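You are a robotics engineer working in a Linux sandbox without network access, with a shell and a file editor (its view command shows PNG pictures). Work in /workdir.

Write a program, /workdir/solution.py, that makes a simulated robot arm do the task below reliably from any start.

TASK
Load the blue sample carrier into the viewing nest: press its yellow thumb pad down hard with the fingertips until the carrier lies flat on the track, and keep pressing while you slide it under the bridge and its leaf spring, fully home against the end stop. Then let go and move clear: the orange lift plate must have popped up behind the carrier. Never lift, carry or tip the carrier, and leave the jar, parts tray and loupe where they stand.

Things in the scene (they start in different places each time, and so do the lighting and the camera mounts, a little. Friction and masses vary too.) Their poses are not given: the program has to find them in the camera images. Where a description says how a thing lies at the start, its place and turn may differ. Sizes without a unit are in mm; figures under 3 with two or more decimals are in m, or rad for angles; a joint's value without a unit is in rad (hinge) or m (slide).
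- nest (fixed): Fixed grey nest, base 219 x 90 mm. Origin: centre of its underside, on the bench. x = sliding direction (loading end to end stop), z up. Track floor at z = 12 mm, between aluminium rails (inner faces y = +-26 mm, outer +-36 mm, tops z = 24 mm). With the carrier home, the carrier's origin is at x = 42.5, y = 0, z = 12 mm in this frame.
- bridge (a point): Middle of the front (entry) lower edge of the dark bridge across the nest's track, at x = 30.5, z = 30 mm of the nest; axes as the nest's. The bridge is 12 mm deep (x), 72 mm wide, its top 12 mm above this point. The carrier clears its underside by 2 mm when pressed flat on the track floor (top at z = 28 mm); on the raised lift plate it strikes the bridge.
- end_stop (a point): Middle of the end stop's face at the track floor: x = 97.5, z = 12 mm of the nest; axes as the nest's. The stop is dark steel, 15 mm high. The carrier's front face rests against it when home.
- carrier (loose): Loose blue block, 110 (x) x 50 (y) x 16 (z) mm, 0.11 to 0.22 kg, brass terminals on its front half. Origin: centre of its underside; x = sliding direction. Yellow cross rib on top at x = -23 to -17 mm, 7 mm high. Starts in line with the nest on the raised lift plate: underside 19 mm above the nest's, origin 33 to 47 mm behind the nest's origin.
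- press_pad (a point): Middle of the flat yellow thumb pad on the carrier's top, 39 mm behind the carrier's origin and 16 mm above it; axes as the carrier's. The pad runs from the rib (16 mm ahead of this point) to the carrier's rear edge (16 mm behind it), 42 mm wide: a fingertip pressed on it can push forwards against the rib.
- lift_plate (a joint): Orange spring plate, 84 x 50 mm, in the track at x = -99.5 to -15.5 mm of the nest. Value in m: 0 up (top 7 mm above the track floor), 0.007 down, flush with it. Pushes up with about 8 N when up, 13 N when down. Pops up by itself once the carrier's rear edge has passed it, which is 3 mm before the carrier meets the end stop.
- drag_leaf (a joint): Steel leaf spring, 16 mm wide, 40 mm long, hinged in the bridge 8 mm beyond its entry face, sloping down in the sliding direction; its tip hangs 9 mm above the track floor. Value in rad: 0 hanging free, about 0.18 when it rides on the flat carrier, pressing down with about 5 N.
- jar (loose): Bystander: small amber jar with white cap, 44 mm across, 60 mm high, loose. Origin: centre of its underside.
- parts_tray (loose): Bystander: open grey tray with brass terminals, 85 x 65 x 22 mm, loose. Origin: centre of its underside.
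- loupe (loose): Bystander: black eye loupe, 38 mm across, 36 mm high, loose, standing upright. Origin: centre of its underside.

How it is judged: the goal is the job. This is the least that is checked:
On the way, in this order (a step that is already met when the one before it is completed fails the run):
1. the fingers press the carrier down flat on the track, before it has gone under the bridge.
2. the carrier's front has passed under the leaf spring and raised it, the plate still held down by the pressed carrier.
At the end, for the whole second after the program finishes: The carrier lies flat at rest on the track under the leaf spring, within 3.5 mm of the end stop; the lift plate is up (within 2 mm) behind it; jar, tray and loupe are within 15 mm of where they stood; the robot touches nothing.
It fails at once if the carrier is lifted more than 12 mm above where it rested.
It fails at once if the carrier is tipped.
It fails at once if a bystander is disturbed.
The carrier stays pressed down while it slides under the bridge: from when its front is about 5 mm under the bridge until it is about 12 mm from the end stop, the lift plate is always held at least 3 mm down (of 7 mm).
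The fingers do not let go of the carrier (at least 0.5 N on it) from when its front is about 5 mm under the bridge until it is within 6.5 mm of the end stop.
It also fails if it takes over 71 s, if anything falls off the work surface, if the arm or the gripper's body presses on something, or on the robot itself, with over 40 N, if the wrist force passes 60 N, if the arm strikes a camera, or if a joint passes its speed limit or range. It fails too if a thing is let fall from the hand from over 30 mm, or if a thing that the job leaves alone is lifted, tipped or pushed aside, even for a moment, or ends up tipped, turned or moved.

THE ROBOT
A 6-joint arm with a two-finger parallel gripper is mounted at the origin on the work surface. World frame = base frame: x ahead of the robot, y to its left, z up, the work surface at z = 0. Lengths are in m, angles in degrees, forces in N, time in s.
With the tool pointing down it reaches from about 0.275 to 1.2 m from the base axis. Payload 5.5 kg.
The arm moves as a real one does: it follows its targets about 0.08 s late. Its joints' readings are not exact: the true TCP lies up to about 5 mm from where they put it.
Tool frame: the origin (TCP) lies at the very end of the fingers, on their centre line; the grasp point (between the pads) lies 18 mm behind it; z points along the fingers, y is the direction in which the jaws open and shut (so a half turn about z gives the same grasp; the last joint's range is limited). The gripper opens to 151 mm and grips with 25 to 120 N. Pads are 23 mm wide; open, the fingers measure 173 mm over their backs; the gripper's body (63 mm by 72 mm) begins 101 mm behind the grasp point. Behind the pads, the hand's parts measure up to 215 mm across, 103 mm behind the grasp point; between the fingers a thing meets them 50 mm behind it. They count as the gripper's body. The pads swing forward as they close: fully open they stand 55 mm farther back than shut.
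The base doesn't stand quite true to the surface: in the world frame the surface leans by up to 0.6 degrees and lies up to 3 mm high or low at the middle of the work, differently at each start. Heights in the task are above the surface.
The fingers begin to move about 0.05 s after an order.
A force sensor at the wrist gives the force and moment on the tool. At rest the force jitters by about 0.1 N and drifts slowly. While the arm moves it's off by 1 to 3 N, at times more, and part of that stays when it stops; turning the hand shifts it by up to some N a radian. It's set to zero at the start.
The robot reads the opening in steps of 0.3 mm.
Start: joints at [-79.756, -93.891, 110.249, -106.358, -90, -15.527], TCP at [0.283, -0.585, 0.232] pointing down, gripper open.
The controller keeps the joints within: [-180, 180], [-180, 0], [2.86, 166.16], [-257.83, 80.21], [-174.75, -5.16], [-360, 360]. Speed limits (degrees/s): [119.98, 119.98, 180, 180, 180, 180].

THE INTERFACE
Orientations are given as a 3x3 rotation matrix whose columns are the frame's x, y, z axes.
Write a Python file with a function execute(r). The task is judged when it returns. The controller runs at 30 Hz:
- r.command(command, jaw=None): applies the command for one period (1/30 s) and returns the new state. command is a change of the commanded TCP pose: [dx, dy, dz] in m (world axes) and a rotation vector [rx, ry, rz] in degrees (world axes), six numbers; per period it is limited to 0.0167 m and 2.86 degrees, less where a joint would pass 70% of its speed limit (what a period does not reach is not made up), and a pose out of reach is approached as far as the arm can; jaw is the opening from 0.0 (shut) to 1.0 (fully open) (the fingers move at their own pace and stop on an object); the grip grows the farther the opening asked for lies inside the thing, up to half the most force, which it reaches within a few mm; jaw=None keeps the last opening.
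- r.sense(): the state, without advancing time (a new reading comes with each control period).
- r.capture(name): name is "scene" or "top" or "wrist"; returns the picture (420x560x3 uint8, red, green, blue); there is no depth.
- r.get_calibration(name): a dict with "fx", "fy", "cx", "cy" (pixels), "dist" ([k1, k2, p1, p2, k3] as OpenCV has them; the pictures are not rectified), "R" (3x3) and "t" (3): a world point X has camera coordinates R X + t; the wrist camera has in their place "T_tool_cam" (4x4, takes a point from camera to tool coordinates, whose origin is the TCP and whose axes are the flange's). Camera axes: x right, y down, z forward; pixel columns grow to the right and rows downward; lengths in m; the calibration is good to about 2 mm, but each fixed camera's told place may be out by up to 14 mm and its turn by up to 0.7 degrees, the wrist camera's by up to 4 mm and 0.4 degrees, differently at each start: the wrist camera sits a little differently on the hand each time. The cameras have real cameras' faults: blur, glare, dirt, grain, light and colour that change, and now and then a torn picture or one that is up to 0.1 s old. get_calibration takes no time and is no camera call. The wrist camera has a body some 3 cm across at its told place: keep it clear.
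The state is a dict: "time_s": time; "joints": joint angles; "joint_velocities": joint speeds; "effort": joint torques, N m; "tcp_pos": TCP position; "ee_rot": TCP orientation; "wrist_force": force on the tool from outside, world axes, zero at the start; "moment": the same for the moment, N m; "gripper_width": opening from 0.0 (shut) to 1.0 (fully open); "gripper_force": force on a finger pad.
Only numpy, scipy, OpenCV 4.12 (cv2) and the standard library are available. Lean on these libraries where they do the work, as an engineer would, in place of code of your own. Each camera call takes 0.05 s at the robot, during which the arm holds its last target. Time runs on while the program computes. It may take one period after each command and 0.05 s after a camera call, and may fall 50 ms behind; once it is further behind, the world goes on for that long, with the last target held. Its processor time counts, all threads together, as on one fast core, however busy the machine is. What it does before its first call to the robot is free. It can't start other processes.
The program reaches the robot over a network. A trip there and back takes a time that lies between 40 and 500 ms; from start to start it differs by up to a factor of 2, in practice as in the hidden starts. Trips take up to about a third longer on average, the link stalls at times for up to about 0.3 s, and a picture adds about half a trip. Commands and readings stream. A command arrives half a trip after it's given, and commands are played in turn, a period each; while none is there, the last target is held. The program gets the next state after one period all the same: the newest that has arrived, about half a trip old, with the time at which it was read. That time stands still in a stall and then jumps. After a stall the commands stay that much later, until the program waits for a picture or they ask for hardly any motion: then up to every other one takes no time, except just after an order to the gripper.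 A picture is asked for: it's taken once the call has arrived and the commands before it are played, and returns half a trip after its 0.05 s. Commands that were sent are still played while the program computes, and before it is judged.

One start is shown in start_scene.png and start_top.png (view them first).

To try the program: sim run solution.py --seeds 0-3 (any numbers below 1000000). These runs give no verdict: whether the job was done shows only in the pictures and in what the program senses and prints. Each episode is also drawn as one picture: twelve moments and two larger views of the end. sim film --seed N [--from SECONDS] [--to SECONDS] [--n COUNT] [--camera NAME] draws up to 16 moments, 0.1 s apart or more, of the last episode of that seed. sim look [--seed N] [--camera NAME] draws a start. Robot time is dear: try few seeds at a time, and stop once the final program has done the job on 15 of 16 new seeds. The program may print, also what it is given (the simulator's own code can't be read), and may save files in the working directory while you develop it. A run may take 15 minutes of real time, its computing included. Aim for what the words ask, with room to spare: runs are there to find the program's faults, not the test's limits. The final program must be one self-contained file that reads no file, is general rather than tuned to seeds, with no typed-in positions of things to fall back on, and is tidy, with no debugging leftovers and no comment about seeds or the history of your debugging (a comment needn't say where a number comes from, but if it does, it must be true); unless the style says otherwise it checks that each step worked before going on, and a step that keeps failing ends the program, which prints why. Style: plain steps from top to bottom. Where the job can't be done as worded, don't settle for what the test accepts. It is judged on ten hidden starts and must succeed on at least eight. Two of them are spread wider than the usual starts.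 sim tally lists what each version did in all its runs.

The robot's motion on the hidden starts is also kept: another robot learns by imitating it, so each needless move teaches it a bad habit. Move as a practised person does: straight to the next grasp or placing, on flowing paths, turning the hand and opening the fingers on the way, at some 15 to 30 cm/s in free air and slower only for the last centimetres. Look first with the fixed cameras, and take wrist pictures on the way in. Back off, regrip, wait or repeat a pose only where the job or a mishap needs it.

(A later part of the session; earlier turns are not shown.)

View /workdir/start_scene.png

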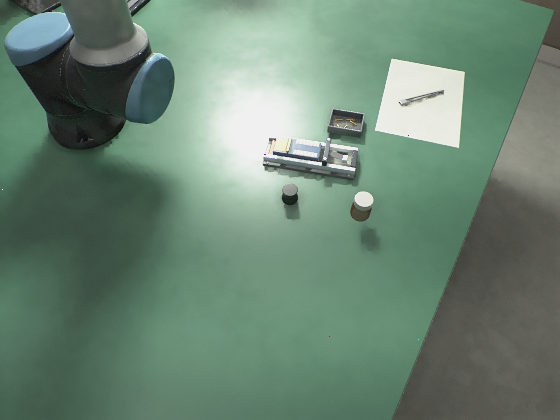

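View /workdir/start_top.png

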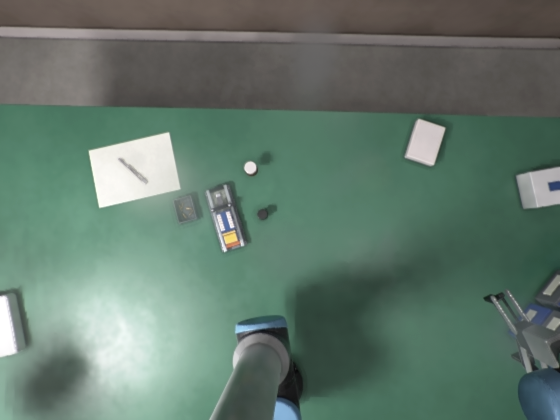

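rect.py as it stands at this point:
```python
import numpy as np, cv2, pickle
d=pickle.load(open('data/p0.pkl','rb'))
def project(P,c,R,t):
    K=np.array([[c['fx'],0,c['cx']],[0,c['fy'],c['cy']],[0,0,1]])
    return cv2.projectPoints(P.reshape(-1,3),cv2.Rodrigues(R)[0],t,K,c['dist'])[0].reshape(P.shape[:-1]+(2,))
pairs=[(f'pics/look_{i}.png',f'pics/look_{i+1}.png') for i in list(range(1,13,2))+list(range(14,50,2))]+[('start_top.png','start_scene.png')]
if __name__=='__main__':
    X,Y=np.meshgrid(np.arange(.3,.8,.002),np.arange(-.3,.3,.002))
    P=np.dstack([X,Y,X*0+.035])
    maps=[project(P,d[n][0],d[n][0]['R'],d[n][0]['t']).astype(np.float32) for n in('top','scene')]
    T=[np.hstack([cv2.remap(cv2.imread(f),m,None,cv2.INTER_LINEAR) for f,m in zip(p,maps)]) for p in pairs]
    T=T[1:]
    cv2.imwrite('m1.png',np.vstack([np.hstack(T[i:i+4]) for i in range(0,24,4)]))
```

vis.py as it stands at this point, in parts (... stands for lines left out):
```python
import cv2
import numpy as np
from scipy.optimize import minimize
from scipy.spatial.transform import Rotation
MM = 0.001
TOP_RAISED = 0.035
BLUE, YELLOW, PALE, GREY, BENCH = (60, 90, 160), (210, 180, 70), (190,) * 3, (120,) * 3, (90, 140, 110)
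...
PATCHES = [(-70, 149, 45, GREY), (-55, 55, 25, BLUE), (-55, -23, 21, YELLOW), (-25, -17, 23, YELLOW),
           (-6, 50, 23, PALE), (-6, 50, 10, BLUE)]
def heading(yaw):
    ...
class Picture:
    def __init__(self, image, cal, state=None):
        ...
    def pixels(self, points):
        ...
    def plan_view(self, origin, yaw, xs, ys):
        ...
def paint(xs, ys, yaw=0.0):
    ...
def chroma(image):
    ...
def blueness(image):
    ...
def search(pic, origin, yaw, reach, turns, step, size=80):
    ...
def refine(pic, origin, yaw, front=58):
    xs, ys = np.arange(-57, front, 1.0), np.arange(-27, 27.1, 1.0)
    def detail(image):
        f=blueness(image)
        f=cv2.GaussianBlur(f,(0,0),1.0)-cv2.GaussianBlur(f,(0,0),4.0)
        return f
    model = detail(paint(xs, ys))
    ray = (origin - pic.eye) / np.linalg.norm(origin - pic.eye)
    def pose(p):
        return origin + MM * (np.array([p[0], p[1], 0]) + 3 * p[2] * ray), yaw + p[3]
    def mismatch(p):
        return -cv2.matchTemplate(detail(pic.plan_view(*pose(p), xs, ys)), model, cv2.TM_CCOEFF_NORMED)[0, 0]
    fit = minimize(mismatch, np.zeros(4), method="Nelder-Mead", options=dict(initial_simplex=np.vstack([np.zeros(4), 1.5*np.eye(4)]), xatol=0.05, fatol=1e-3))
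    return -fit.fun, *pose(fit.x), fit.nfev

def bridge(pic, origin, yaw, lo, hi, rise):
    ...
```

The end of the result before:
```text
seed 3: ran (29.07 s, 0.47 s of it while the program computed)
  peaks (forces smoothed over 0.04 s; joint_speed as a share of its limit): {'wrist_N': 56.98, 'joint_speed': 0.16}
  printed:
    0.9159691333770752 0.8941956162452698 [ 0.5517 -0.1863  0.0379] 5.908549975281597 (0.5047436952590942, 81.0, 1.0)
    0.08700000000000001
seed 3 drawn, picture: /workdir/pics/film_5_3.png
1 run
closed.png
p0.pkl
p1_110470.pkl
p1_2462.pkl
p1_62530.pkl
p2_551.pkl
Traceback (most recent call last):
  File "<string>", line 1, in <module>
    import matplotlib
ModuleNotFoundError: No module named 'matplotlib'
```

```bash
cd /workdir; python3 -c "
import pickle,numpy as np,cv2
from vis import heading
np.set_printoptions(precision=2,suppress=True,linewidth=200)
d=pickle.load(open('data/p2_551.pkl','rb'));L=d['log'];o,y,b=d['pose'];H=heading(y)
for i in range(150,len(L),3):
    l=L[i];print(i,'%.2f'%l[0],(l[1:4]-o)@H*1e3,(l[4:7]-o)@H*1e3,(l[7:10]-d['f0'])@H,l[10:13]@H)
S=[s[0] for s in d['shots']]+list(d['after'])
cv2.imwrite('m1.png',np.vstack([np.hstack(S[:3]),np.hstack(S[3:])])[...,::-1])
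"
```

View /workdir/m1.png

```text
150 6.49 [-42.  -0.  12.] [-41.15  -0.24  19.03] [-0.14 -0.39 -0.47] [ 0.    0.03 -0.01]
153 6.59 [-42.  -0.  12.] [-41.99   0.11  13.4 ] [ 0.09 -0.17 -0.27] [-0.    0.03  0.  ]
156 6.66 [-42.  -0.  12.] [-42.17   0.18  12.07] [-0.07  0.14 -0.17] [0.01 0.02 0.  ]
159 6.78 [-42.   -0.   11.8] [-42.05   0.04  11.94] [ 0.09 -0.34  0.45] [-0.01  0.01 -0.  ]
162 6.88 [-42.   -0.   11.2] [-42.01   0.01  11.99] [-0.   -0.29  0.33] [-0.01  0.02  0.  ]
165 6.98 [-42.   -0.   10.6] [-42.   0.  12.] [-0.03 -0.04  0.37] [ 0.    0.02 -0.  ]
168 7.09 [-42.  -0.  10.] [-41.99  -0.01  11.7 ] [ 0.15 -0.38  0.49] [-0.01  0.02 -0.  ]
171 7.19 [-42.   -0.    9.4] [-42.    -0.01  11.18] [-0.15 -0.32  0.27] [-0.01  0.01 -0.  ]
174 7.28 [-42.   -0.    8.8] [-42.    -0.    10.71] [-0.06 -0.26  0.22] [-0.    0.01  0.  ]
177 7.32 [-42.   -0.    8.2] [-42.    -0.    10.47] [-0.13 -0.31  0.16] [-0.01  0.01 -0.  ]
180 7.46 [-42.   -0.    7.6] [-42.     0.     9.62] [-0.25 -0.37  0.09] [-0.01  0.02  0.  ]
183 7.59 [-42.  -0.   7.] [-42.    0.    9.1] [-0.14 -0.56  0.27] [-0.01  0.01 -0.01]
186 7.69 [-42.   -0.    6.4] [-42.    -0.01   8.57] [-0.14 -0.42  0.06] [-0.01  0.01  0.  ]
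189 7.79 [-42.   -0.    5.8] [-42.    -0.     7.97] [-0.1  -0.43  0.04] [-0.    0.02 -0.  ]
192 7.89 [-42.   -0.    5.2] [-42.     0.     7.37] [-0.08 -0.32  0.14] [-0.    0.01 -0.  ]
195 7.99 [-42.   -0.    4.6] [-42.    -0.     6.77] [-0.01 -0.34  0.16] [-0.    0.01  0.  ]
198 8.09 [-42.  -0.   4.] [-42.     0.     6.17] [ 0.06 -0.43  0.26] [-0.01  0.01 -0.01]
201 8.19 [-42.   -0.    3.4] [-42.     0.     5.57] [-0.08 -0.73  0.11] [-0.    0.01 -0.01]
204 8.28 [-42.   -0.    2.8] [-42.     0.     5.02] [ 0.06 -0.27  0.23] [-0.    0.02  0.  ]
207 8.38 [-42.   -0.    2.2] [-42.     0.     4.47] [-0.09 -0.51  0.14] [-0.01  0.02  0.  ]
210 8.48 [-42.   -0.    1.6] [-42.     0.     3.82] [ 0.02 -0.46  0.07] [-0.01  0.02 -0.  ]
213 8.57 [-42.  -0.   1.] [-42.     0.     3.27] [ 0.12 -0.5  -0.  ] [-0.01  0.02 -0.  ]
216 8.69 [-42.   -0.    0.4] [-42.     0.     2.57] [ 0.01 -0.21  0.09] [-0.01  0.01  0.  ]
219 8.79 [-42.   -0.   -0.2] [-42.     0.     1.97] [ 0.05 -0.17  0.08] [-0.01  0.02 -0.  ]
222 8.88 [-42.   -0.   -0.8] [-42.     0.     1.47] [-0.15 -0.47  0.03] [-0.01  0.01  0.  ]
225 8.99 [-42.   -0.   -1.4] [-42.     0.     0.77] [ 0.18 -0.22  0.05] [-0.    0.02  0.  ]
228 9.09 [-42.  -0.  -2.] [-42.     0.     0.17] [-0.03 -0.24  0.1 ] [-0.01  0.01  0.  ]
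231 9.19 [-42.   -0.   -2.6] [-42.01   0.    -0.43] [-0.06 -0.4   0.16] [-0.01  0.02 -0.  ]
234 9.27 [-42.   -0.   -3.2] [-42.     0.    -0.88] [-0.22 -0.27  0.13] [-0.01  0.01 -0.  ]
237 9.39 [-42.   -0.   -3.8] [-42.     0.    -1.63] [-0.27 -0.36 -0.  ] [-0.01  0.02 -0.  ]
240 9.47 [-42.   -0.   -4.4] [-42.     0.    -2.13] [-0.19 -0.46  0.15] [-0.01  0.02  0.01]
243 9.59 [-42.  -0.  -5.] [-42.01   0.    -2.83] [-0.27 -0.44  0.34] [-0.    0.01 -0.  ]
246 9.68 [-42.   -0.   -5.6] [-42.     0.    -3.38] [-0.11 -0.31  0.2 ] [-0.    0.02 -0.  ]
249 9.78 [-42.   -0.   -6.2] [-42.01   0.    -3.98] [-0.08 -0.32  0.25] [-0.01  0.01 -0.  ]
252 9.89 [-42.   -0.   -6.8] [-42.     0.    -4.63] [-0.04 -0.44  0.34] [-0.01  0.01 -0.  ]
255 9.99 [-42.   -0.   -7.4] [-42.     0.    -5.23] [-0.11 -0.37  0.02] [-0.    0.02 -0.01]
258 10.09 [-42.  -0.  -8.] [-42.01   0.    -5.83] [-0.02 -0.23  0.35] [-0.    0.02 -0.  ]
261 10.18 [-42.   -0.   -8.6] [-42.01   0.    -6.33] [-0.07 -0.29  0.35] [-0.01  0.02 -0.  ]
264 10.28 [-42.   -0.   -9.2] [-42.01   0.    -6.98] [-0.13 -0.6   0.4 ] [-0.01  0.02  0.  ]
267 10.39 [-42.   -0.   -9.8] [-42.     0.01  -7.63] [-0.11 -0.29  0.17] [-0.01  0.02  0.01]
270 10.46 [-42.   -0.  -10.4] [-42.01   0.    -8.03] [-0.42 -0.46  0.23] [-0.01  0.02  0.  ]
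273 10.59 [-42.  -0. -11.] [-42.01   0.    -8.83] [-1.46  0.4   3.49] [0.22 0.45 0.01]
276 10.67 [-42.   -0.  -11.6] [-41.83  -0.19  -9.05] [-1.29  0.22  5.98] [0.32 0.45 0.02]
279 10.79 [-42.   -0.  -12.2] [-41.77  -0.25  -9.71] [-1.53  0.69  6.29] [0.35 0.48 0.02]
282 10.89 [-42.   -0.  -12.8] [-41.75  -0.27 -10.28] [-1.43  0.54  6.71] [0.39 0.5  0.02]
285 10.97 [-42.   -0.  -13.4] [-41.73  -0.28 -10.72] [-1.46  0.67  7.16] [0.4  0.52 0.02]
288 11.08 [-42.  -0. -14.] [-41.71  -0.3  -11.39] [-1.32  0.79  7.38] [0.42 0.54 0.03]
291 11.18 [-42.   -0.  -14.6] [-41.69  -0.32 -11.92] [-1.57  0.73  7.85] [0.44 0.55 0.03]
294 11.28 [-42.   -0.  -15.2] [-41.67  -0.33 -12.49] [-1.66  0.77  8.23] [0.46 0.57 0.03]
297 11.38 [-42.   -0.  -15.8] [-41.65  -0.35 -13.12] [-1.72  0.95  8.79] [0.48 0.59 0.02]
300 11.47 [-42.   -0.  -16.4] [-41.63  -0.37 -13.65] [-1.88  1.02  8.9 ] [0.51 0.61 0.03]
303 11.59 [-42.   -0.  -16.7] [-41.61  -0.39 -14.32] [-1.93  0.91  9.4 ] [0.53 0.63 0.04]
306 11.68 [-42.    -0.   -16.85] [-41.59  -0.41 -14.8 ] [-1.98  0.88  9.82] [0.55 0.64 0.04]
309 11.77 [-42.  -0. -17.] [-41.58  -0.42 -15.33] [-2.01  0.86 10.2 ] [0.57 0.66 0.04]
312 11.89 [-42.    -0.   -17.15] [-41.56  -0.44 -16.01] [-3.    1.56 13.19] [0.73 1.08 0.05]
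315 11.98 [-42.   -0.  -17.3] [-41.4   -0.62 -16.06] [-2.41  1.59 14.93] [0.74 0.92 0.05]
318 12.08 [-42.    -0.   -17.45] [-41.3   -0.72 -16.1 ] [-2.96  1.68 16.7 ] [0.8  1.01 0.06]
321 12.18 [-42.   -0.  -17.6] [-41.21  -0.81 -16.14] [-3.29  1.9  18.71] [0.93 1.09 0.06]
324 12.29 [-42.    -0.   -17.75] [-41.12  -0.86 -16.19] [-3.72  3.   21.48] [1.32 1.35 0.06]
327 12.39 [-42.   -0.  -17.8] [-41.05  -0.9  -16.24] [-4.52  3.96 24.4 ] [1.71 1.63 0.05]
330 12.48 [-42.   -0.  -17.8] [-40.99  -0.93 -16.28] [-5.34  4.82 27.04] [2.08 1.91 0.05]
333 12.59 [-42.   -0.  -17.8] [-40.92  -0.97 -16.33] [-6.36  5.99 29.92] [2.51 2.26 0.05]
336 12.69 [-42.   -0.  -17.8] [-40.9   -0.97 -16.33] [-6.43  6.1  30.29] [2.56 2.32 0.05]
339 12.79 [-42.   -0.  -17.8] [-40.9   -0.97 -16.33] [-6.33  5.93 30.3 ] [2.55 2.31 0.05]
342 12.89 [-41.6   -0.   -17.79] [-40.9   -0.97 -16.33] [-6.38  5.8  30.02] [2.54 2.3  0.05]
345 12.99 [-40.4    0.   -17.75] [-40.9   -0.97 -16.33] [-6.37  6.   30.04] [2.55 2.3  0.05]
348 13.07 [-39.2    0.   -17.71] [-40.9   -0.97 -16.33] [-6.52  5.91 29.99] [2.54 2.3  0.05]
351 13.18 [-38.     0.   -17.68] [-40.57  -0.92 -16.33] [-8.1   6.5  31.95] [2.75 3.02 0.03]
354 13.28 [-36.8    0.   -17.63] [-39.63  -0.94 -16.31] [-8.82  6.13 32.27] [2.8  3.13 0.03]
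357 13.37 [-35.6    0.   -17.58] [-38.56  -0.94 -16.28] [-8.31  6.38 32.  ] [2.74 3.09 0.03]
360 13.49 [-34.4    0.   -17.53] [-37.06  -0.95 -16.23] [-7.84  6.24 31.45] [2.62 3.03 0.03]
363 13.57 [-33.2    0.   -17.49] [-36.17  -0.95 -16.21] [-8.16  6.   30.75] [2.52 2.96 0.03]
366 13.68 [-32.     0.   -17.45] [-34.87  -0.95 -16.17] [-7.63  5.49 30.14] [2.38 2.88 0.02]
369 13.79 [-30.8    0.   -17.41] [-33.48  -0.96 -16.12] [-7.64  5.03 29.88] [2.24 2.8  0.03]
372 13.89 [-29.6    0.   -17.38] [-32.29  -0.97 -16.09] [-7.38  4.72 28.93] [2.12 2.73 0.02]
375 13.99 [-28.4    0.   -17.35] [-31.09  -0.97 -16.06] [-7.28  4.54 28.67] [2.01 2.67 0.01]
378 14.08 [-27.2    0.   -17.32] [-29.99  -0.98 -16.04] [-7.31  4.6  28.02] [1.91 2.62 0.02]
381 14.18 [-26.    0.  -17.3] [-28.89  -0.98 -16.01] [-6.85  4.14 27.65] [1.83 2.58 0.01]
384 14.26 [-24.8    0.   -17.28] [-27.9   -0.99 -15.99] [-6.92  4.07 27.24] [1.75 2.56 0.02]
387 14.37 [-23.6    0.   -17.26] [-26.6   -0.99 -15.97] [-6.47  3.71 26.96] [1.65 2.5  0.01]
390 14.47 [-22.4    0.   -17.24] [-25.3   -1.   -15.94] [-6.49  3.33 26.57] [1.57 2.47 0.02]
393 14.59 [-21.2    0.   -17.23] [-23.9   -1.01 -15.92] [-6.62  3.37 26.37] [1.49 2.43 0.01]
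396 14.69 [-20.     0.   -17.22] [-22.7   -1.02 -15.9 ] [-6.6   3.24 25.87] [1.42 2.4  0.01]
399 14.79 [-18.8   0.  -17.2] [-21.49  -1.03 -15.88] [-6.53  3.13 25.64] [1.35 2.36 0.01]
402 14.88 [-17.6    0.   -17.19] [-20.39  -1.03 -15.87] [-6.57  2.87 25.68] [1.29 2.33 0.01]
405 14.97 [-16.4    0.   -17.18] [-19.28  -1.04 -15.85] [-6.36  2.77 25.45] [1.23 2.3  0.  ]
408 15.09 [-15.2    0.   -17.18] [-17.88  -1.05 -15.84] [-6.16  2.31 25.19] [1.17 2.27 0.01]
411 15.18 [-14.     0.   -17.17] [-16.77  -1.06 -15.82] [-5.91  2.44 25.35] [1.13 2.24 0.01]
414 15.28 [-12.8    0.   -17.16] [-15.57  -1.07 -15.81] [-6.03  2.13 25.14] [1.08 2.23 0.  ]
417 15.38 [-11.6    0.   -17.15] [-14.36  -1.08 -15.79] [-5.64  2.15 25.18] [1.03 2.21 0.01]
420 15.47 [-10.4    0.   -17.15] [-13.35  -1.08 -15.78] [-5.68  2.09 24.91] [1.01 2.2  0.01]
423 15.58 [ -9.2    0.   -17.14] [-11.94  -1.1  -15.77] [-5.71  2.13 24.73] [ 0.95  2.16 -0.  ]
426 15.68 [ -8.     0.   -17.14] [-10.74  -1.1  -15.75] [-5.41  1.84 24.82] [0.91 2.15 0.01]
429 15.79 [ -6.8    0.   -17.13] [ -9.43  -1.11 -15.74] [-5.2   1.77 24.77] [0.86 2.13 0.  ]
432 15.89 [ -5.6    0.   -17.13] [ -8.22  -1.12 -15.73] [-5.31  1.39 24.75] [0.82 2.11 0.  ]
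435 15.97 [ -4.4    0.   -17.12] [ -7.22  -1.13 -15.71] [-5.16  1.22 24.71] [ 0.79  2.09 -0.01]
438 16.09 [ -3.2    0.   -17.12] [ -5.81  -1.14 -15.7 ] [-5.68  1.35 24.29] [0.75 2.08 0.  ]
441 16.18 [ -2.     0.   -17.12] [ -4.8   -1.15 -15.69] [-5.29  1.09 24.48] [0.72 2.08 0.  ]
444 16.29 [ -0.8    0.   -17.11] [ -3.39  -1.16 -15.68] [-5.55  1.17 24.84] [0.67 2.05 0.  ]
447 16.39 [  0.4    0.   -17.11] [ -2.19  -1.17 -15.67] [-5.59  0.95 24.73] [0.63 2.04 0.  ]
450 16.48 [  1.6    0.   -17.11] [ -1.18  -1.18 -15.66] [-5.47  1.06 24.71] [0.6  2.03 0.  ]
453 16.59 [  2.8   0.  -17.1] [  0.23  -1.19 -15.64] [-5.48  1.13 24.41] [ 0.56  2.01 -0.  ]
456 16.68 [  4.    0.  -17.1] [  1.24  -1.2  -15.63] [-5.57  0.8  24.3 ] [0.53 2.   0.01]
459 16.78 [  5.2   0.  -17.1] [  2.54  -1.2  -15.62] [-5.3   0.78 24.15] [0.48 1.99 0.  ]
462 16.89 [  6.4    0.   -17.09] [  3.78  -1.22 -15.61] [-8.59  1.46 27.26] [ 0.68  3.14 -0.  ]
465 16.99 [  7.6    0.   -17.06] [  4.74  -1.24 -15.61] [-11.46   1.93  30.96] [0.92 4.41 0.  ]
468 17.07 [  8.8    0.   -17.02] [  5.73  -1.25 -15.6 ] [-11.05   1.87  30.67] [0.85 4.28 0.  ]
471 17.18 [ 10.     0.   -16.98] [  7.05  -1.26 -15.58] [-10.44   1.86  30.14] [ 0.79  4.16 -0.  ]
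474 17.29 [ 11.2    0.   -16.95] [  8.36  -1.26 -15.55] [-10.03   1.2   29.08] [ 0.63  3.98 -0.01]
477 17.38 [ 12.4    0.   -16.92] [  9.46  -1.27 -15.53] [-10.01   0.8   28.35] [ 0.49  3.83 -0.  ]
480 17.47 [ 13.6    0.   -16.89] [ 10.46  -1.27 -15.52] [-9.58  0.6  27.5 ] [0.37 3.7  0.01]
483 17.58 [ 14.8    0.   -16.87] [ 11.86  -1.27 -15.5 ] [-9.14  0.21 26.44] [ 0.21  3.54 -0.  ]
486 17.68 [ 16.     0.   -16.86] [ 12.96  -1.27 -15.48] [-8.72 -0.39 26.1 ] [ 0.1   3.41 -0.02]
489 17.78 [ 17.2    0.   -16.85] [ 14.27  -1.28 -15.47] [-8.35 -0.19 25.33] [ 0.    3.29 -0.01]
492 17.88 [ 18.4    0.   -16.84] [ 15.47  -1.28 -15.45] [-8.22 -0.31 24.93] [-0.02  3.23 -0.01]
495 17.98 [ 19.6    0.   -16.83] [ 16.58  -1.27 -15.44] [-7.96 -0.22 25.12] [-0.02  3.16  0.  ]
498 18.07 [ 20.8    0.   -16.83] [ 17.79  -1.27 -15.43] [-8.03 -0.36 24.93] [-0.02  3.11 -0.  ]
501 18.19 [ 22.     0.   -16.82] [ 19.2   -1.27 -15.41] [-7.5  -0.9  24.84] [-0.01  3.05 -0.01]
504 18.29 [ 23.2    0.   -16.82] [ 20.42  -1.26 -15.4 ] [-7.4  -0.29 25.  ] [-0.02  2.99 -0.01]
507 18.38 [ 24.4    0.   -16.81] [ 21.53  -1.26 -15.39] [-7.35 -0.75 24.98] [-0.02  2.96 -0.01]
510 18.48 [ 25.6    0.   -16.81] [ 22.74  -1.26 -15.38] [-7.28 -0.51 24.62] [-0.02  2.92 -0.01]
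513 18.58 [ 26.8   0.  -16.8] [ 23.95  -1.26 -15.36] [-7.23 -0.72 24.43] [-0.01  2.9  -0.01]
516 18.69 [ 28.    0.  -16.8] [ 25.26  -1.26 -15.35] [-7.39 -0.2  24.4 ] [-0.01  2.85 -0.  ]
519 18.79 [ 29.2   0.  -16.8] [ 26.46  -1.27 -15.34] [-6.79 -0.18 24.21] [-0.01  2.68 -0.  ]
522 18.89 [ 30.4   0.  -16.8] [ 27.71  -1.26 -15.33] [-6.54 -0.32 24.18] [-0.01  2.62 -0.  ]
525 18.99 [ 31.6    0.   -16.79] [ 28.92  -1.26 -15.32] [-6.62 -0.34 24.37] [-0.01  2.62 -0.01]
528 19.08 [ 32.8    0.   -16.79] [ 30.03  -1.26 -15.3 ] [-6.78 -0.47 24.44] [ 0.    2.63 -0.01]
531 19.19 [ 34.     0.   -16.79] [ 31.34  -1.27 -15.29] [-6.96 -0.42 24.51] [-0.    2.64  0.  ]
534 19.28 [ 35.2    0.   -16.78] [ 32.44  -1.27 -15.28] [-6.97 -0.59 24.8 ] [-0.    2.64 -0.01]
537 19.38 [ 36.4    0.   -16.78] [ 33.55  -1.28 -15.27] [-6.99 -0.54 25.  ] [-0.    2.64 -0.01]
540 19.48 [ 37.6    0.   -16.77] [ 34.85  -1.28 -15.26] [-6.85 -0.63 24.82] [-0.01  2.66 -0.01]
543 19.58 [ 38.8    0.   -16.77] [ 36.06  -1.28 -15.25] [-6.79 -0.46 24.92] [-0.01  2.66 -0.01]
546 19.68 [ 40.     0.   -16.76] [ 37.27  -1.28 -15.24] [-6.74 -0.32 25.31] [-0.    2.67 -0.  ]
549 19.79 [ 41.2    0.   -16.76] [ 38.57  -1.28 -15.22] [-6.64 -0.74 25.25] [-0.    2.67 -0.01]
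552 19.87 [ 41.5    0.   -16.75] [ 39.48  -1.29 -15.22] [-6.73 -0.35 25.2 ] [-0.01  2.66  0.01]
555 19.98 [ 41.8    0.   -16.74] [ 40.88  -1.29 -15.2 ] [-6.95 -0.06 25.44] [ 0.    2.66 -0.01]
558 20.08 [ 42.1    0.   -16.73] [ 42.    -1.29 -15.19] [-6.63 -0.1  25.02] [ 0.    2.58 -0.01]
561 20.18 [ 42.4    0.   -16.73] [ 42.53  -1.29 -15.18] [-6.66 -0.57 24.8 ] [-0.03  2.56 -0.01]
564 20.28 [ 42.7    0.   -16.72] [ 42.87  -1.28 -15.18] [-3.7  -0.63 22.67] [-0.1   1.31 -0.01]
567 20.37 [ 43.     0.   -16.72] [ 43.15  -1.27 -15.18] [-6.41 -0.36 24.59] [ 0.    2.4  -0.01]
570 20.48 [ 43.3    0.   -16.72] [ 43.42  -1.27 -15.17] [-6.4  -0.38 24.22] [-0.03  2.41 -0.01]
573 20.59 [ 43.6    0.   -16.72] [ 43.76  -1.27 -15.17] [-6.2  -0.33 24.32] [-0.02  2.4  -0.  ]
576 20.69 [ 43.9    0.   -16.72] [ 44.06  -1.27 -15.17] [-6.34 -0.42 24.25] [-0.02  2.42 -0.  ]
579 20.78 [ 44.2    0.   -16.72] [ 44.34  -1.27 -15.17] [-6.46 -0.55 24.41] [-0.03  2.42 -0.01]
582 20.86 [ 44.5    0.   -16.71] [ 44.56  -1.26 -15.16] [-6.37 -0.58 24.28] [-0.01  2.41 -0.  ]
585 20.99 [ 44.8    0.   -16.71] [ 44.97  -1.27 -15.16] [-6.37 -0.28 24.37] [-0.01  2.42 -0.  ]
588 21.09 [ 45.1    0.   -16.71] [ 45.25  -1.27 -15.16] [-6.42 -0.62 24.18] [-0.02  2.41 -0.  ]
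591 21.18 [ 45.4    0.   -16.71] [ 45.52  -1.26 -15.15] [-6.26 -0.27 24.22] [-0.02  2.41 -0.01]
594 21.27 [ 45.7    0.   -16.71] [ 45.79  -1.27 -15.15] [-6.25 -0.39 24.3 ] [-0.02  2.41 -0.01]
597 21.38 [ 46.    0.  -16.7] [ 46.08  -1.27 -15.15] [-8.19 -0.38 26.35] [ 0.06  3.13 -0.01]
600 21.48 [ 46.3    0.   -16.68] [ 46.15  -1.28 -15.16] [-12.27   0.5   30.53] [ 0.38  4.83 -0.01]
603 21.59 [ 46.6    0.   -16.63] [ 46.22  -1.29 -15.17] [-16.72   1.21  34.86] [ 0.64  6.49 -0.01]
606 21.69 [ 46.9    0.   -16.56] [ 46.29  -1.3  -15.17] [-20.36   1.87  38.67] [ 0.86  7.99 -0.  ]
609 21.79 [ 47.2    0.   -16.47] [ 46.35  -1.3  -15.17] [-23.77   2.2   41.59] [ 1.    9.34 -0.  ]
612 21.89 [ 47.3    0.   -16.44] [ 46.43  -1.3  -15.17] [-27.48   2.25  44.27] [ 1.08 10.87 -0.01]
615 21.99 [ 47.3    0.   -16.44] [ 46.48  -1.29 -15.16] [-29.94   2.38  45.43] [ 1.07 11.78 -0.  ]
618 22.09 [ 47.3    0.   -16.44] [ 46.53  -1.29 -15.15] [-32.3    2.14  46.57] [ 1.03 12.7  -0.01]
621 22.19 [ 47.3    0.   -16.44] [ 46.54  -1.29 -15.15] [-32.61   2.26  46.99] [ 1.02 12.82 -0.01]
624 22.29 [ 47.3    0.   -16.44] [ 46.53  -1.28 -15.15] [-32.65   2.1   46.98] [ 1.02 12.81 -0.01]
627 22.78 [ 47.29   0.   -16.37] [ 46.53  -1.28 -15.15] [-32.37   2.1   46.93] [ 1.02 12.8  -0.  ]
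630 22.87 [ 47.2    0.   -15.47] [ 46.53  -1.28 -15.15] [-32.48   2.23  46.73] [ 1.02 12.8  -0.01]
633 22.98 [ 47.02   0.   -13.68] [ 46.53  -1.28 -15.15] [-32.38   2.33  47.02] [ 1.02 12.8  -0.01]
636 23.09 [ 46.78   0.   -11.25] [ 46.51  -1.24 -15.06] [-26.5   -0.94  34.32] [-0.21 10.47 -0.01]
639 23.18 [46.5   0.   -8.43] [ 47.06  -0.6  -14.74] [ 0.61 -0.01  0.38] [ 0.05 -0.07 -0.  ]
642 23.27 [46.2   0.   -5.44] [ 47.    -0.06 -13.76] [ 0.28 -0.15 -0.1 ] [-0.    0.01  0.01]
645 23.38 [45.91  0.   -2.53] [ 46.72   0.01 -11.08] [ 0.45 -0.49  0.02] [-0.01  0.01  0.  ]
648 23.48 [45.65  0.    0.05] [46.46  0.01 -8.26] [ 0.32 -0.01 -0.12] [-0.02  0.01  0.  ]
651 23.58 [45.45  0.    2.08] [46.19 -0.   -5.32] [ 0.19 -0.51 -0.12] [-0.01  0.01 -0.  ]
654 23.69 [45.33  0.    3.31] [45.89  0.01 -2.39] [-0.02 -0.36  0.22] [-0.01  0.02 -0.  ]
657 23.78 [45.3   0.    3.76] [45.69 -0.02 -0.12] [ 0.03 -0.18  0.08] [-0.01  0.02  0.  ]
660 23.89 [45.3   0.    6.48] [45.48 -0.01  2.  ] [0.39 0.13 0.45] [-0.01  0.02 -0.  ]
663 23.98 [45.3   0.   11.84] [45.38 -0.03  3.18] [ 0.13 -0.37  0.37] [-0.01  0.02  0.  ]
666 24.08 [45.3   0.   19.12] [45.29  0.01  3.83] [ 0.42 -0.02 -0.15] [-0.01  0.01  0.  ]
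669 24.19 [45.3  0.  27.6] [45.16  0.1   6.48] [ 0.15 -0.18 -0.39] [-0.02  0.01  0.01]
672 24.29 [45.3   0.   36.56] [45.17  0.09 11.71] [-0.06 -0.11 -0.19] [-0.01  0.02 -0.  ]
675 24.38 [45.3   0.   45.28] [45.21  0.07 18.25] [ 0.17  0.16 -0.04] [-0.01  0.01  0.  ]
678 24.46 [45.3   0.   53.04] [45.24  0.04 24.45] [-0.01 -0.34  0.21] [-0.01  0.01 -0.  ]
681 24.57 [45.3   0.   59.12] [45.28  0.01 34.05] [-0.1  -0.03  0.39] [-0.01  0.01  0.  ]
684 24.66 [45.3  0.  62.8] [45.32 -0.01 42.17] [ 0.11 -0.34  0.5 ] [-0.01  0.01  0.  ]
687 24.79 [45.3   0.   63.56] [45.36 -0.05 52.78] [-0.08 -0.19  0.36] [-0.01  0.02 -0.  ]
690 24.87 [45.3   0.   63.56] [45.39 -0.07 57.57] [ 0.28 -0.17  0.59] [-0.01  0.01 -0.  ]
693 25.37 [45.14  0.   63.69] [45.29  0.   63.57] [ 0.33 -0.01  0.36] [-0.01  0.01  0.01]
696 25.45 [42.87  0.   65.5 ] [45.29  0.01 63.56] [0.23 0.   0.14] [-0.01  0.01  0.  ]
699 25.57 [38.4   0.   69.08] [45.29  0.01 63.57] [0.26 0.11 0.07] [ 0. -0.  0.]
702 25.67 [32.34  0.   73.93] [44.56  0.05 64.03] [ 0.79 -0.31 -0.08] [-0.   -0.07  0.  ]
705 25.77 [25.27  0.   79.58] [41.78  0.05 66.22] [ 0.7  -0.06  0.09] [-0.01 -0.06  0.  ]
708 25.83 [17.8   0.   85.56] [38.77  0.05 68.64] [ 0.71 -0.41  0.15] [-0.01 -0.05  0.  ]
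711 25.96 [10.54  0.   91.37] [32.03  0.01 74.16] [ 0.66 -0.68 -0.95] [-0.01 -0.08  0.  ]
714 26.06 [ 4.07  0.   96.54] [25.35  0.03 79.43] [ 0.44 -0.28 -0.8 ] [-0.01 -0.01  0.  ]
717 26.16 [ -1.    0.  100.6] [18.48 -0.   85.  ] [ 0.74 -0.21  0.17] [-0.01 -0.   -0.  ]
720 26.27 [ -4.06   0.   103.05] [10.77 -0.   91.19] [ 0.12 -0.17  0.45] [-0.    0.03  0.  ]
723 26.36 [ -4.7    0.   103.56] [ 4.85 -0.02 95.98] [ 0.32 -0.37  0.06] [-0.01  0.05 -0.  ]
726 26.47 [ -4.7    0.   103.56] [ -0.68  -0.03 100.46] [ 0.05 -0.02  0.45] [-0.    0.08  0.01]
```

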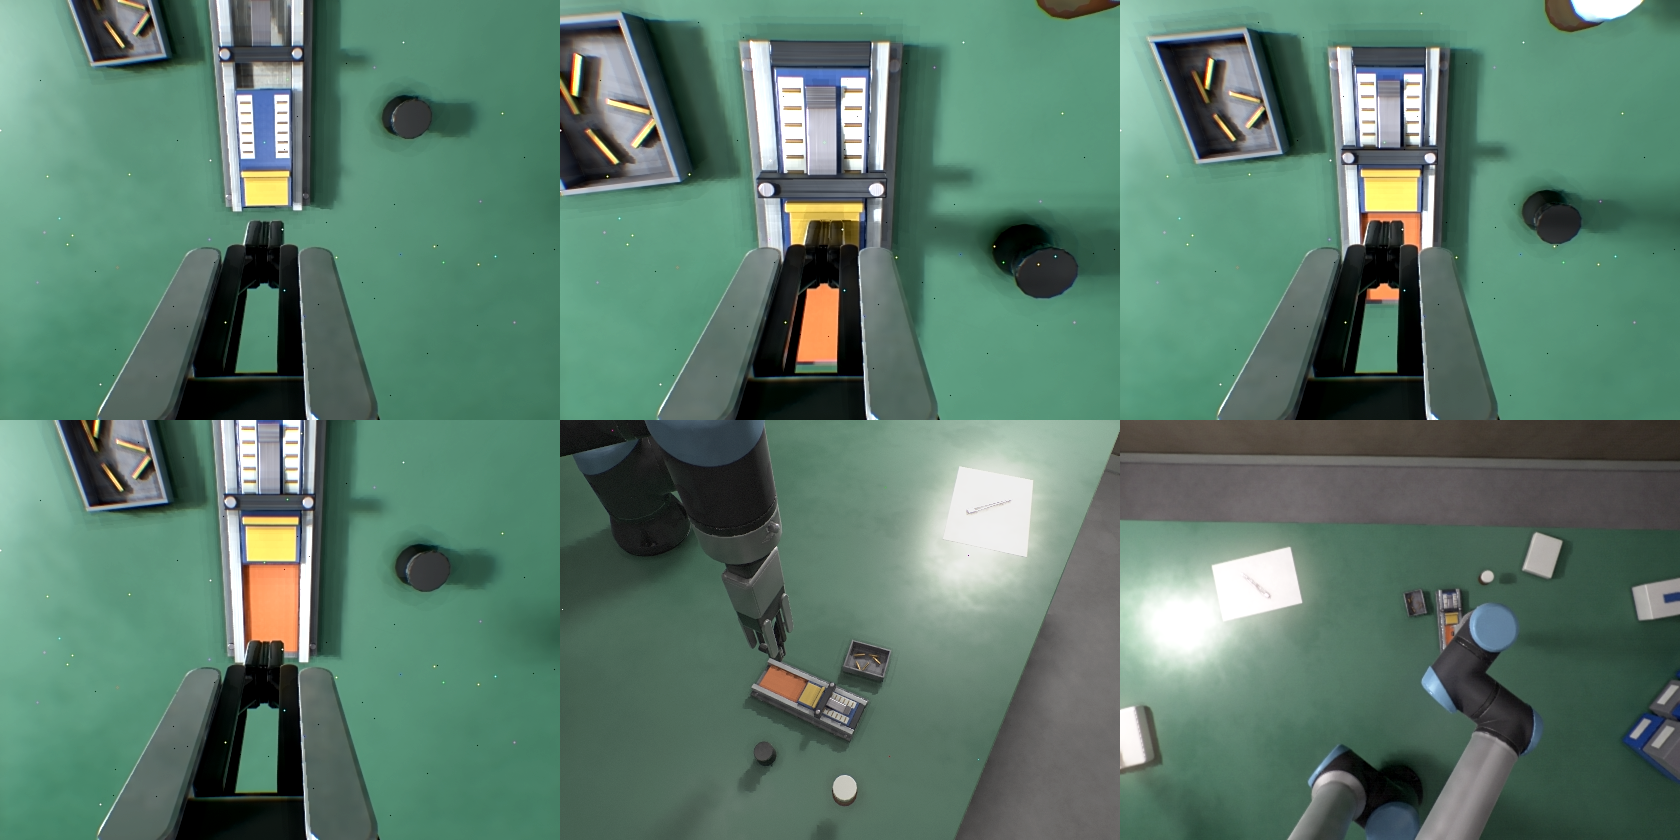

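```bash
cd /workdir; cat > solution.py <<'E'
"""Load the sample carrier into the viewing nest with the shut fingertips.

The fixed cameras find the carrier roughly. One wrist picture on the way in gives its exact pose and
its distance from the bridge. The fingertips press it flat and slide it home under force control,
and a last wrist picture checks the result.

Lengths are in m, except in the picture models, where they are in mm.
"""
from collections import deque

import cv2
import numpy as np
from scipy.interpolate import CubicHermiteSpline
from scipy.optimize import minimize
from scipy.spatial.transform import Rotation

MM = 0.001
DT = 1 / 30
UP = np.array([0.0, 0.0, 1.0])
TRIES = 3

# The things. A carrier pose is the middle of its top face and its heading in degrees.
RAISED_TOP = 35 * MM        # carrier's top above the bench, on the raised plate
PLATE_TRAVEL = 7 * MM
BRIDGE_RISE = 7 * MM        # bridge's top above the raised carrier's top
BRIDGE_AT_HOME = -6 * MM    # middle of the bridge along the carrier, when that is home
PRESS_POINT = -42 * MM      # on the thumb pad, leaving room between fingertips and rib

# Seen from above: patches (x from, x to, half width, colour) in the carrier's frame, painted in order.
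BENCH, GREY, PALE = (90, 140, 110), (120, 120, 120), (190, 190, 190)
BLUE, YELLOW = (60, 90, 160), (210, 180, 70)
PATCHES = [(-70, 149, 45, GREY), (-55, 55, 25, BLUE), (-54.5, -23, 21, YELLOW), (-25, -17, 23, YELLOW),
           (-5.5, 50.5, 23, PALE), (-5.5, 50.5, 10, BLUE)]

# Motion and forces.
VIEWPOINT = np.array([-29, 0, 140]) * MM    # TCP in the carrier's frame: pad and bridge both in view
AIR_SPEED = 0.19            # mean; the peak is half as much again
TOUCH_SPEED = 0.015
SLIDE_SPEED = 0.045
CREEP_SPEED = 0.0017
PRESS_FORCE = 21.0          # the plate pushes back with up to 13 N
FORCE_GAIN = 0.05 * MM      # per N and s: stable with the arm's stiffness and the link's delay


class StepFailed(Exception):
    pass


def heading(yaw):
    return Rotation.from_euler("z", yaw, degrees=True).as_matrix()


# ---------------------------------------------------------------- seeing

class Picture:
    """A picture and the camera pose it was taken from."""

    def __init__(self, r, name):
        self.image = cv2.medianBlur(r.capture(name), 3).astype(np.float32)
        self.cal = r.get_calibration(name)
        if name == "wrist":
            state, mount = r.sense(), np.asarray(self.cal["T_tool_cam"])
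            self.axes = state["ee_rot"] @ mount[:3, :3]
            self.eye = state["tcp_pos"] + state["ee_rot"] @ mount[:3, 3]
        else:
            self.axes = np.asarray(self.cal["R"]).T
            self.eye = -self.axes @ self.cal["t"]

    def plan_view(self, origin, yaw, xs, ys):
        """The picture resampled on a level grid laid through origin and turned by yaw."""
        x, y = np.meshgrid(xs * MM, ys * MM)
        p = (origin + np.dstack([x, y, 0 * x]) @ heading(yaw).T - self.eye) @ self.axes
        x, y = p[..., 0] / p[..., 2], p[..., 1] / p[..., 2]
        k1, k2, p1, p2, k3 = self.cal["dist"]
        q = x * x + y * y
        radial = 1 + q * (k1 + q * (k2 + q * k3))
        u = self.cal["fx"] * (x * radial + 2 * p1 * x * y + p2 * (q + 2 * x * x)) + self.cal["cx"]
        v = self.cal["fy"] * (y * radial + 2 * p2 * x * y + p1 * (q + 2 * y * y)) + self.cal["cy"]
        return cv2.remap(self.image, u.astype(np.float32), v.astype(np.float32), cv2.INTER_LINEAR,
                         borderMode=cv2.BORDER_REPLICATE)


def span(first, last, step):
    return np.arange(first, last + step / 2, step)


def paint_carrier(xs, ys, turn=0.0):
    """The expected plan view of the carrier in its nest."""
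    x, y = np.meshgrid(xs, ys)
    x, y, _ = np.moveaxis(np.dstack([x, y, 0 * x]) @ heading(turn), 2, 0)
    image = np.full(x.shape + (3,), BENCH, np.float32)
    for first, last, half_width, colour in PATCHES:
        inside = np.minimum(np.minimum(x - first, last - x), half_width - np.abs(y))
        image += np.clip(inside / (xs[1] - xs[0]) + 0.5, 0, 1)[..., None] * (np.array(colour) - image)
    return image


def chroma(image):
    red, green, blue = cv2.split(image)
    return cv2.merge([(red + green) / 2 - blue, (red + blue) / 2 - green])


def blueness(image):
    red, _, blue = cv2.split(image)
    return (blue - red) / (blue + red + 30)


def edges(image, step):
    """Band-pass filter that drops grain, shading and glare; step is the mm per pixel."""
    return cv2.GaussianBlur(image, (0, 0), 1 / step) - cv2.GaussianBlur(image, (0, 0), 4 / step)


def best_match(view, model):
    """Score, column and row of the model's best place in the view."""
    _, score, _, (column, row) = cv2.minMaxLoc(cv2.matchTemplate(view, model, cv2.TM_CCOEFF_NORMED))
    return score, column, row


def search_carrier(picture, origin, yaw, reach, turns, step):
    """Score and pose of the best colour match within reach (x, y) of origin, among the given turns."""
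    window = span(-72, 72, step)
    xs, ys = (span(-72 - far, 72 + far, step) for far in reach)
    view = chroma(picture.plan_view(origin, yaw, xs, ys))
    view += np.random.default_rng(0).normal(0, 1, view.shape)   # blank areas must not match by rounding
    score, column, row, turn = max((*best_match(view, chroma(paint_carrier(window, window, turn))), turn)
                                   for turn in turns)
    shift = np.array([xs[column] + 72, ys[row] + 72, 0]) * MM
    return score, origin + heading(yaw) @ shift, yaw + turn


def fit_carrier(picture, origin, yaw):
    """Score and exact pose from the edges on the carrier's top; their scale gives the height."""
    xs, ys = span(-57, 57, 1.0), span(-27, 27, 1.0)
    model = edges(blueness(paint_carrier(xs, ys)), 1.0)
    ray = (origin - picture.eye) / np.linalg.norm(origin - picture.eye)

    def pose(p):
        return origin + (np.array([p[0], p[1], 0]) + 3 * p[2] * ray) * MM, yaw + p[3]

    def mismatch(p):
        return -best_match(edges(blueness(picture.plan_view(*pose(p), xs, ys)), 1.0), model)[0]

    simplex = np.vstack([np.zeros(4), 1.5 * np.eye(4)])
    fit = minimize(mismatch, np.zeros(4), method="Nelder-Mead",
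                   options={"initial_simplex": simplex, "xatol": 0.05, "fatol": 1e-3})
    return -fit.fun, *pose(fit.x)


def find_bridge(picture, origin, yaw):
    """Score and distance ahead of the raised carrier of the bridge: a dark bar with two bright screws."""
    step = 0.25
    x, y = np.meshgrid(span(-9, 9, step), span(-37, 37, step))
    model = ((np.abs(x) > 6) | (np.hypot(x, np.abs(y) - 31) < 4)).astype(np.float32)
    xs = span(52, 102, step)
    view = picture.plan_view(origin + BRIDGE_RISE * UP, yaw, xs, span(-40, 40, step))
    score, column, _ = best_match(edges(np.log(view.mean(axis=2) + 20), step), edges(model, step))
    return score, (xs[column] + 9) * MM


def find_pad(picture, home, yaw):
    """Score and distance short of home of the flat carrier, by its thumb pad."""
    step = 0.5
    model = edges(blueness(paint_carrier(span(-57, -19, step), span(-25, 25, step))), step)
    xs = span(-150, -13, step)
    view = edges(blueness(picture.plan_view(home, yaw, xs, span(-29, 29, step))), step)
    score, column, _ = best_match(view, model)
    return score, (-57 - xs[column]) * MM


# ---------------------------------------------------------------- moving

class Hand:
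    """The shut gripper, pointing down: its commanded pose and the latest readings."""

    def __init__(self, r):
        self.r = r
        self.stale = 0      # periods since the last new reading
        self.take_pose()

    def take_pose(self):
        """At rest in free air, the commanded pose is the measured one."""
        self.state = self.r.sense()
        self.target = np.array(self.state["tcp_pos"])
        self.rotation = Rotation.from_matrix(self.state["ee_rot"])

    def step(self, move, turn=(0, 0, 0)):
        state = self.r.command(np.r_[move, turn], jaw=0.0)
        self.stale = 0 if state["time_s"] > self.state["time_s"] else self.stale + 1
        self.state = state
        self.target = self.target + move

    def glide(self, goal, yaw, via=None, end_speed=0.0):
        """Move smoothly to goal, turning on the way, on a path that bends towards via."""
        start = self.target
        via = (start + goal) / 2 if via is None else via
        rotation = Rotation.from_matrix(heading(yaw) @ np.diag([1.0, -1.0, -1.0]))
        turn = (rotation * self.rotation.inv()).as_rotvec(degrees=True)
        duration = max(0.2 + np.linalg.norm(goal - start) / AIR_SPEED, np.linalg.norm(turn) / 50, 0.5)
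        end_rate = end_speed / (2 * np.linalg.norm(goal - via)) if end_speed else 0.0
        timing = CubicHermiteSpline([0, duration], [0, 1], [0, end_rate])
        shares = timing(np.linspace(0, duration, round(duration / DT) + 1))
        for s, ds in zip(shares[1:], np.diff(shares)):
            self.step((1 - s) ** 2 * start + 2 * s * (1 - s) * via + s ** 2 * goal - self.target, turn * ds)
        self.rotation = rotation

    def look(self):
        """A wrist picture, once the arm has caught up with its target."""
        for _ in range(5):
            self.step(np.zeros(3))
        picture = Picture(self.r, "wrist")
        self.take_pose()
        return picture


# ---------------------------------------------------------------- steps

def locate_roughly(r):
    """The carrier's pose from the fixed cameras, averaged where they agree."""
    for _ in range(TRIES):
        found = []
        for name in ("top", "scene"):
            picture = Picture(r, name)
            bench = np.array([0.55, 0.0, RAISED_TOP])
            _, origin, yaw = search_carrier(picture, bench, 0, (304, 448), range(-180, 180, 12), 8)
            found.append(search_carrier(picture, origin, yaw, (12, 12), range(-9, 10, 3), 3))
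        (score, origin, yaw), (other_score, other_origin, _) = sorted(found, key=lambda f: -f[0])
        if score > 0.68:
            agree = other_score > 0.6 and np.linalg.norm(origin - other_origin) < 50 * MM
            return (origin + other_origin) / 2 if agree else origin, yaw
    raise StepFailed("the fixed cameras do not show the carrier")


def locate_exactly(hand, origin, yaw):
    """Go to the viewpoint. Returns the carrier's pose and how far it has to slide."""
    for _ in range(TRIES + 1):
        hand.glide(origin + heading(yaw) @ VIEWPOINT, yaw)
        picture = hand.look()
        score, *pose = search_carrier(picture, origin, yaw, (46, 46), range(-12, 13, 3), 2)
        if score < 0.5:
            continue
        origin, yaw = pose
        carrier_score, *pose = fit_carrier(picture, origin, yaw)
        bridge_score, bridge = find_bridge(picture, *pose)
        if carrier_score > 0.55 and bridge_score > 0.35:
            return *pose, bridge - BRIDGE_AT_HOME
    raise StepFailed("the wrist camera does not show the carrier and the bridge clearly")


def touch_pad(hand, pad, yaw):
    """Come down on the pad. Returns the height of first touch and the force reading in free air."""
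    above = pad + 5 * MM * UP
    hand.glide(above, yaw, via=above + 60 * MM * UP, end_speed=TOUCH_SPEED)
    readings = deque([hand.state["wrist_force"]], maxlen=10)
    free_height = hand.state["tcp_pos"][2]
    for _ in range(round(6 / DT)):
        # Readings come late: run ahead of the last free one by no more than the plate can give.
        lowest = max(min(free_height, above[2]) - PLATE_TRAVEL, pad[2] - 25 * MM)
        hand.step(-UP * np.clip(hand.target[2] - lowest, 0, TOUCH_SPEED * DT))
        if hand.stale:
            continue
        force, height = hand.state["wrist_force"], hand.state["tcp_pos"][2]
        zero = np.median(readings, axis=0)
        if force[2] - zero[2] > 3 and height < pad[2] + 15 * MM:
            return (free_height + height) / 2, zero
        readings.append(force)
        free_height = height
    raise StepFailed("the fingertips did not meet the thumb pad")


def press_flat(hand, touch_height, zero):
    """Push the plate down, then build up the force until the carrier bears on the track."""
    bottom = touch_height - PLATE_TRAVEL - 1 * MM   # the arm itself gives about a millimetre
    while hand.target[2] > bottom + 1e-6:
        hand.step(-UP * min(hand.target[2] - bottom, TOUCH_SPEED * DT))
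    for _ in range(round(6 / DT)):
        force = hand.state["wrist_force"][2] - zero[2]
        sunk = touch_height - hand.state["tcp_pos"][2]
        if force > PRESS_FORCE - 4:
            if sunk < PLATE_TRAVEL - 1.5 * MM:
                raise StepFailed(f"the carrier went down only {sunk / MM:.1f} mm")
            return
        caught_up = hand.state["tcp_pos"][2] - hand.target[2] < 2 * MM and hand.stale < 3
        hand.step(UP * caught_up * FORCE_GAIN * (force - PRESS_FORCE) * DT)
    raise StepFailed("the carrier did not come to bear on the track")


def slide_home(hand, pad, yaw, travel, zero):
    """Slide along the track at constant pressure, slowing to a creep, until the end stop is felt."""
    axes = heading(yaw)
    end = pad + travel * axes[:, 0]
    drags = deque(maxlen=20)
    speed, blocked = 0.0, 0
    height = hand.state["tcp_pos"][2]
    for _ in range(round(20 / DT)):
        along, side, press = (hand.state["wrist_force"] - zero) @ axes
        short = (end - hand.state["tcp_pos"]) @ axes[:, 0]
        if not hand.stale:
            if short > 4 * MM:
                drags.append(-along)
            limit = 30 if short > 4 * MM else np.median(drags) + 4
            blocked = blocked + 1 if -along > limit else 0
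        if blocked >= 6 and short <= 4 * MM:
            return
        if blocked >= 30:
            raise StepFailed(f"the carrier jammed {short / MM:.0f} mm short of the end stop")
        if short < -15 * MM:
            break

        to_go = (end - hand.target) @ axes[:, 0]
        speed = min(speed + 0.15 * DT, SLIDE_SPEED, max((to_go - 2 * MM) / 0.3, CREEP_SPEED))
        link_stalled = hand.stale > 2
        if blocked or (link_stalled and to_go < 6 * MM):
            speed = 0.0
        # Yield to the rails, hold the pressure, and follow the measured slope of the track.
        yielding = FORCE_GAIN * np.array([0, side, press - PRESS_FORCE]) * (not link_stalled)
        climb, height = hand.state["tcp_pos"][2] - height, hand.state["tcp_pos"][2]
        hand.step(axes @ (yielding + [speed, 0, 0]) * DT + climb * UP)
    raise StepFailed("the end stop was not felt")


def check_loaded(hand, home, yaw):
    for _ in range(TRIES):
        picture = hand.look()
        score, short = find_pad(picture, home, yaw)
        if score > 0.4 and short < 2.5 * MM:
            return
    raise StepFailed("the wrist camera does not show the carrier at home")


def execute(r):
    hand = Hand(r)
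    try:
        origin, yaw = locate_roughly(r)
        origin, yaw, travel = locate_exactly(hand, origin, yaw)
        viewpoint, ahead = hand.target, heading(yaw)[:, 0]
        pad = origin + PRESS_POINT * ahead
        try:
            touch_height, zero = touch_pad(hand, pad, yaw)
            press_flat(hand, touch_height, zero)
            slide_home(hand, pad, yaw, travel, zero)
        finally:
            hand.glide(viewpoint, yaw, via=hand.target + 70 * MM * UP)
        check_loaded(hand, origin + travel * ahead - PLATE_TRAVEL * UP, yaw)
        print("Carrier loaded.")
    except StepFailed as failure:
        print(f"Stopped: {failure}.")
E
cat > rec_tail.py <<'E'

import pickle as _pk, time as _tm
_execute=execute
_EV=[]
def _wrap(name):
    f=globals()[name]
    def g(*a,**k):
        n0=len(_LOG); out=f(*a,**k); _EV.append((name,n0,len(_LOG),out)); return out
    globals()[name]=g
for _n in 'search_carrier fit_carrier find_bridge find_pad locate_roughly locate_exactly touch_pad press_flat slide_home'.split(): _wrap(_n)
_LOG=[]
class _Rec:
    def __init__(s,r): s.r=r; s.p=r.sense()['tcp_pos'].copy(); s.shots=[]
    def sense(s): return s.r.sense()
    def get_calibration(s,n): return s.r.get_calibration(n)
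    def capture(s,n):
        im=s.r.capture(n); s.shots.append((n,im,s.r.get_calibration(n),s.r.sense())); return im
    def command(s,c,jaw=None):
        st=s.r.command(c,jaw=jaw); s.p=s.p+np.array(c[:3]); _LOG.append(np.r_[st['time_s'],s.p,st['tcp_pos'],st['wrist_force']]); return st
def execute(r):
    _LOG.clear(); _EV.clear(); q=_Rec(r)
    try: _execute(q)
    finally: _pk.dump(dict(log=np.array(_LOG),ev=_EV,shots=q.shots),open('data/r_%d.pkl'%(_tm.time()*1000),'wb'))
E
cat > offline.py <<'E'
import numpy as np,cv2,time,solution as S
from rect import d,pairs
cv2.setNumThreads(1); np.set_printoptions(precision=0,suppress=True)
class R:
    def __init__(s,p): s.p=dict(zip(('top','scene'),p))
    def capture(s,n): return cv2.imread(s.p[n])[...,::-1].copy()
    def get_calibration(s,n): return d[n][0]
f=S.search_carrier
def g(*a):
    o=f(*a); print('%.2f'%o[0],o[1][:2]*1e3,o[2],end=' | '); return o
S.search_carrier=g
for p in pairs:
    t=time.time(); o=S.locate_roughly(R(p)); print(round(time.time()-t,2))
E
python3 offline.py
```

```text
0.88 [446.  32.] -36 | 0.87 [447.  28.] -36 | 0.91 [454.  16.] -36 | 0.89 [454.  16.] -36 | 0.69
0.90 [470. 112.] 36 | 0.91 [468. 110.] 30 | 0.80 [486.  88.] 24 | 0.81 [482.  90.] 30 | 0.69
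0.87 [518.  88.] -24 | 0.87 [514.  86.] -30 | 0.83 [502.  96.] -36 | 0.86 [504.  94.] -30 | 0.69
0.87 [ 558. -192.] 0 | 0.89 [ 561. -189.] 3 | 0.81 [ 550. -160.] 0 | 0.88 [ 547. -163.] 3 | 0.69
0.90 [550.  24.] -36 | 0.89 [548.  26.] -30 | 0.89 [574.   8.] -36 | 0.89 [578.   9.] -33 | 0.68
0.86 [494. 208.] -12 | 0.90 [490. 206.] -15 | 0.80 [470. 192.] -12 | 0.82 [470. 192.] -18 | 0.69
0.85 [542. -56.] -12 | 0.83 [543. -53.] -9 | 0.80 [558. -80.] -12 | 0.85 [561. -81.] -9 | 0.68
0.91 [558.   8.] -24 | 0.89 [554.   6.] -24 | 0.82 [550.  32.] -24 | 0.85 [550.  32.] -18 | 0.68
0.82 [502. 176.] 12 | 0.85 [499. 175.] 15 | 0.81 [526. 160.] 12 | 0.80 [526. 160.] 12 | 0.68
0.87 [574. -56.] 24 | 0.89 [573. -53.] 21 | 0.80 [574. -88.] 12 | 0.87 [570. -86.] 18 | 0.68
0.90 [574. -72.] -24 | 0.89 [577. -73.] -27 | 0.86 [542. -96.] -24 | 0.89 [545. -97.] -24 | 0.68
0.81 [454.  48.] -36 | 0.82 [456.  46.] -33 | 0.88 [478.  64.] -36 | 0.85 [476.  62.] -39 | 0.68
0.89 [406. 264.] -24 | 0.88 [403. 265.] -24 | 0.80 [406. 272.] -24 | 0.80 [403. 273.] -27 | 0.72
0.89 [478. 128.] -24 | 0.88 [482. 130.] -18 | 0.83 [502. 120.] -24 | 0.84 [503. 123.] -24 | 0.69
0.88 [486.  56.] 24 | 0.90 [490.  54.] 24 | 0.85 [454.  32.] 24 | 0.83 [454.  32.] 21 | 0.68
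0.90 [574.  40.] -36 | 0.89 [572.  42.] -33 | 0.86 [558.  32.] -36 | 0.86 [559.  39.] -30 | 0.68
0.89 [462.   8.] -12 | 0.90 [464.   4.] -12 | 0.88 [470.   8.] -12 | 0.86 [473.   7.] -12 | 0.68
0.90 [534. -64.] -12 | 0.89 [537. -65.] -12 | 0.83 [550. -56.] -12 | 0.86 [549. -59.] -12 | 0.69
0.79 [582. 144.] -24 | 0.80 [578. 142.] -30 | 0.81 [574. 160.] -36 | 0.83 [573. 164.] -33 | 0.69
0.91 [414. 224.] -36 | 0.89 [418. 225.] -30 | 0.88 [438. 200.] -36 | 0.84 [442. 201.] -33 | 0.68
0.93 [542.  32.] 0 | 0.89 [542.  32.] 0 | 0.83 [526.  -8.] 0 | 0.84 [523.  -8.] 3 | 0.68
0.92 [574.  64.] -24 | 0.89 [571.  65.] -30 | 0.80 [582.  32.] -24 | 0.85 [578.  30.] -27 | 0.67
0.87 [ 430. -184.] 12 | 0.88 [ 431. -190.] 9 | 0.86 [ 438. -168.] 12 | 0.89 [ 439. -171.] 6 | 0.67
0.87 [598.  80.] -24 | 0.88 [593.  76.] -30 | 0.83 [614.  72.] -36 | 0.80 [613.  76.] -33 | 0.68
0.82 [518. 176.] 24 | 0.84 [519. 173.] 15 | 0.60 [526. 160.] 12 | 0.66 [522. 162.] 18 | 0.68
```

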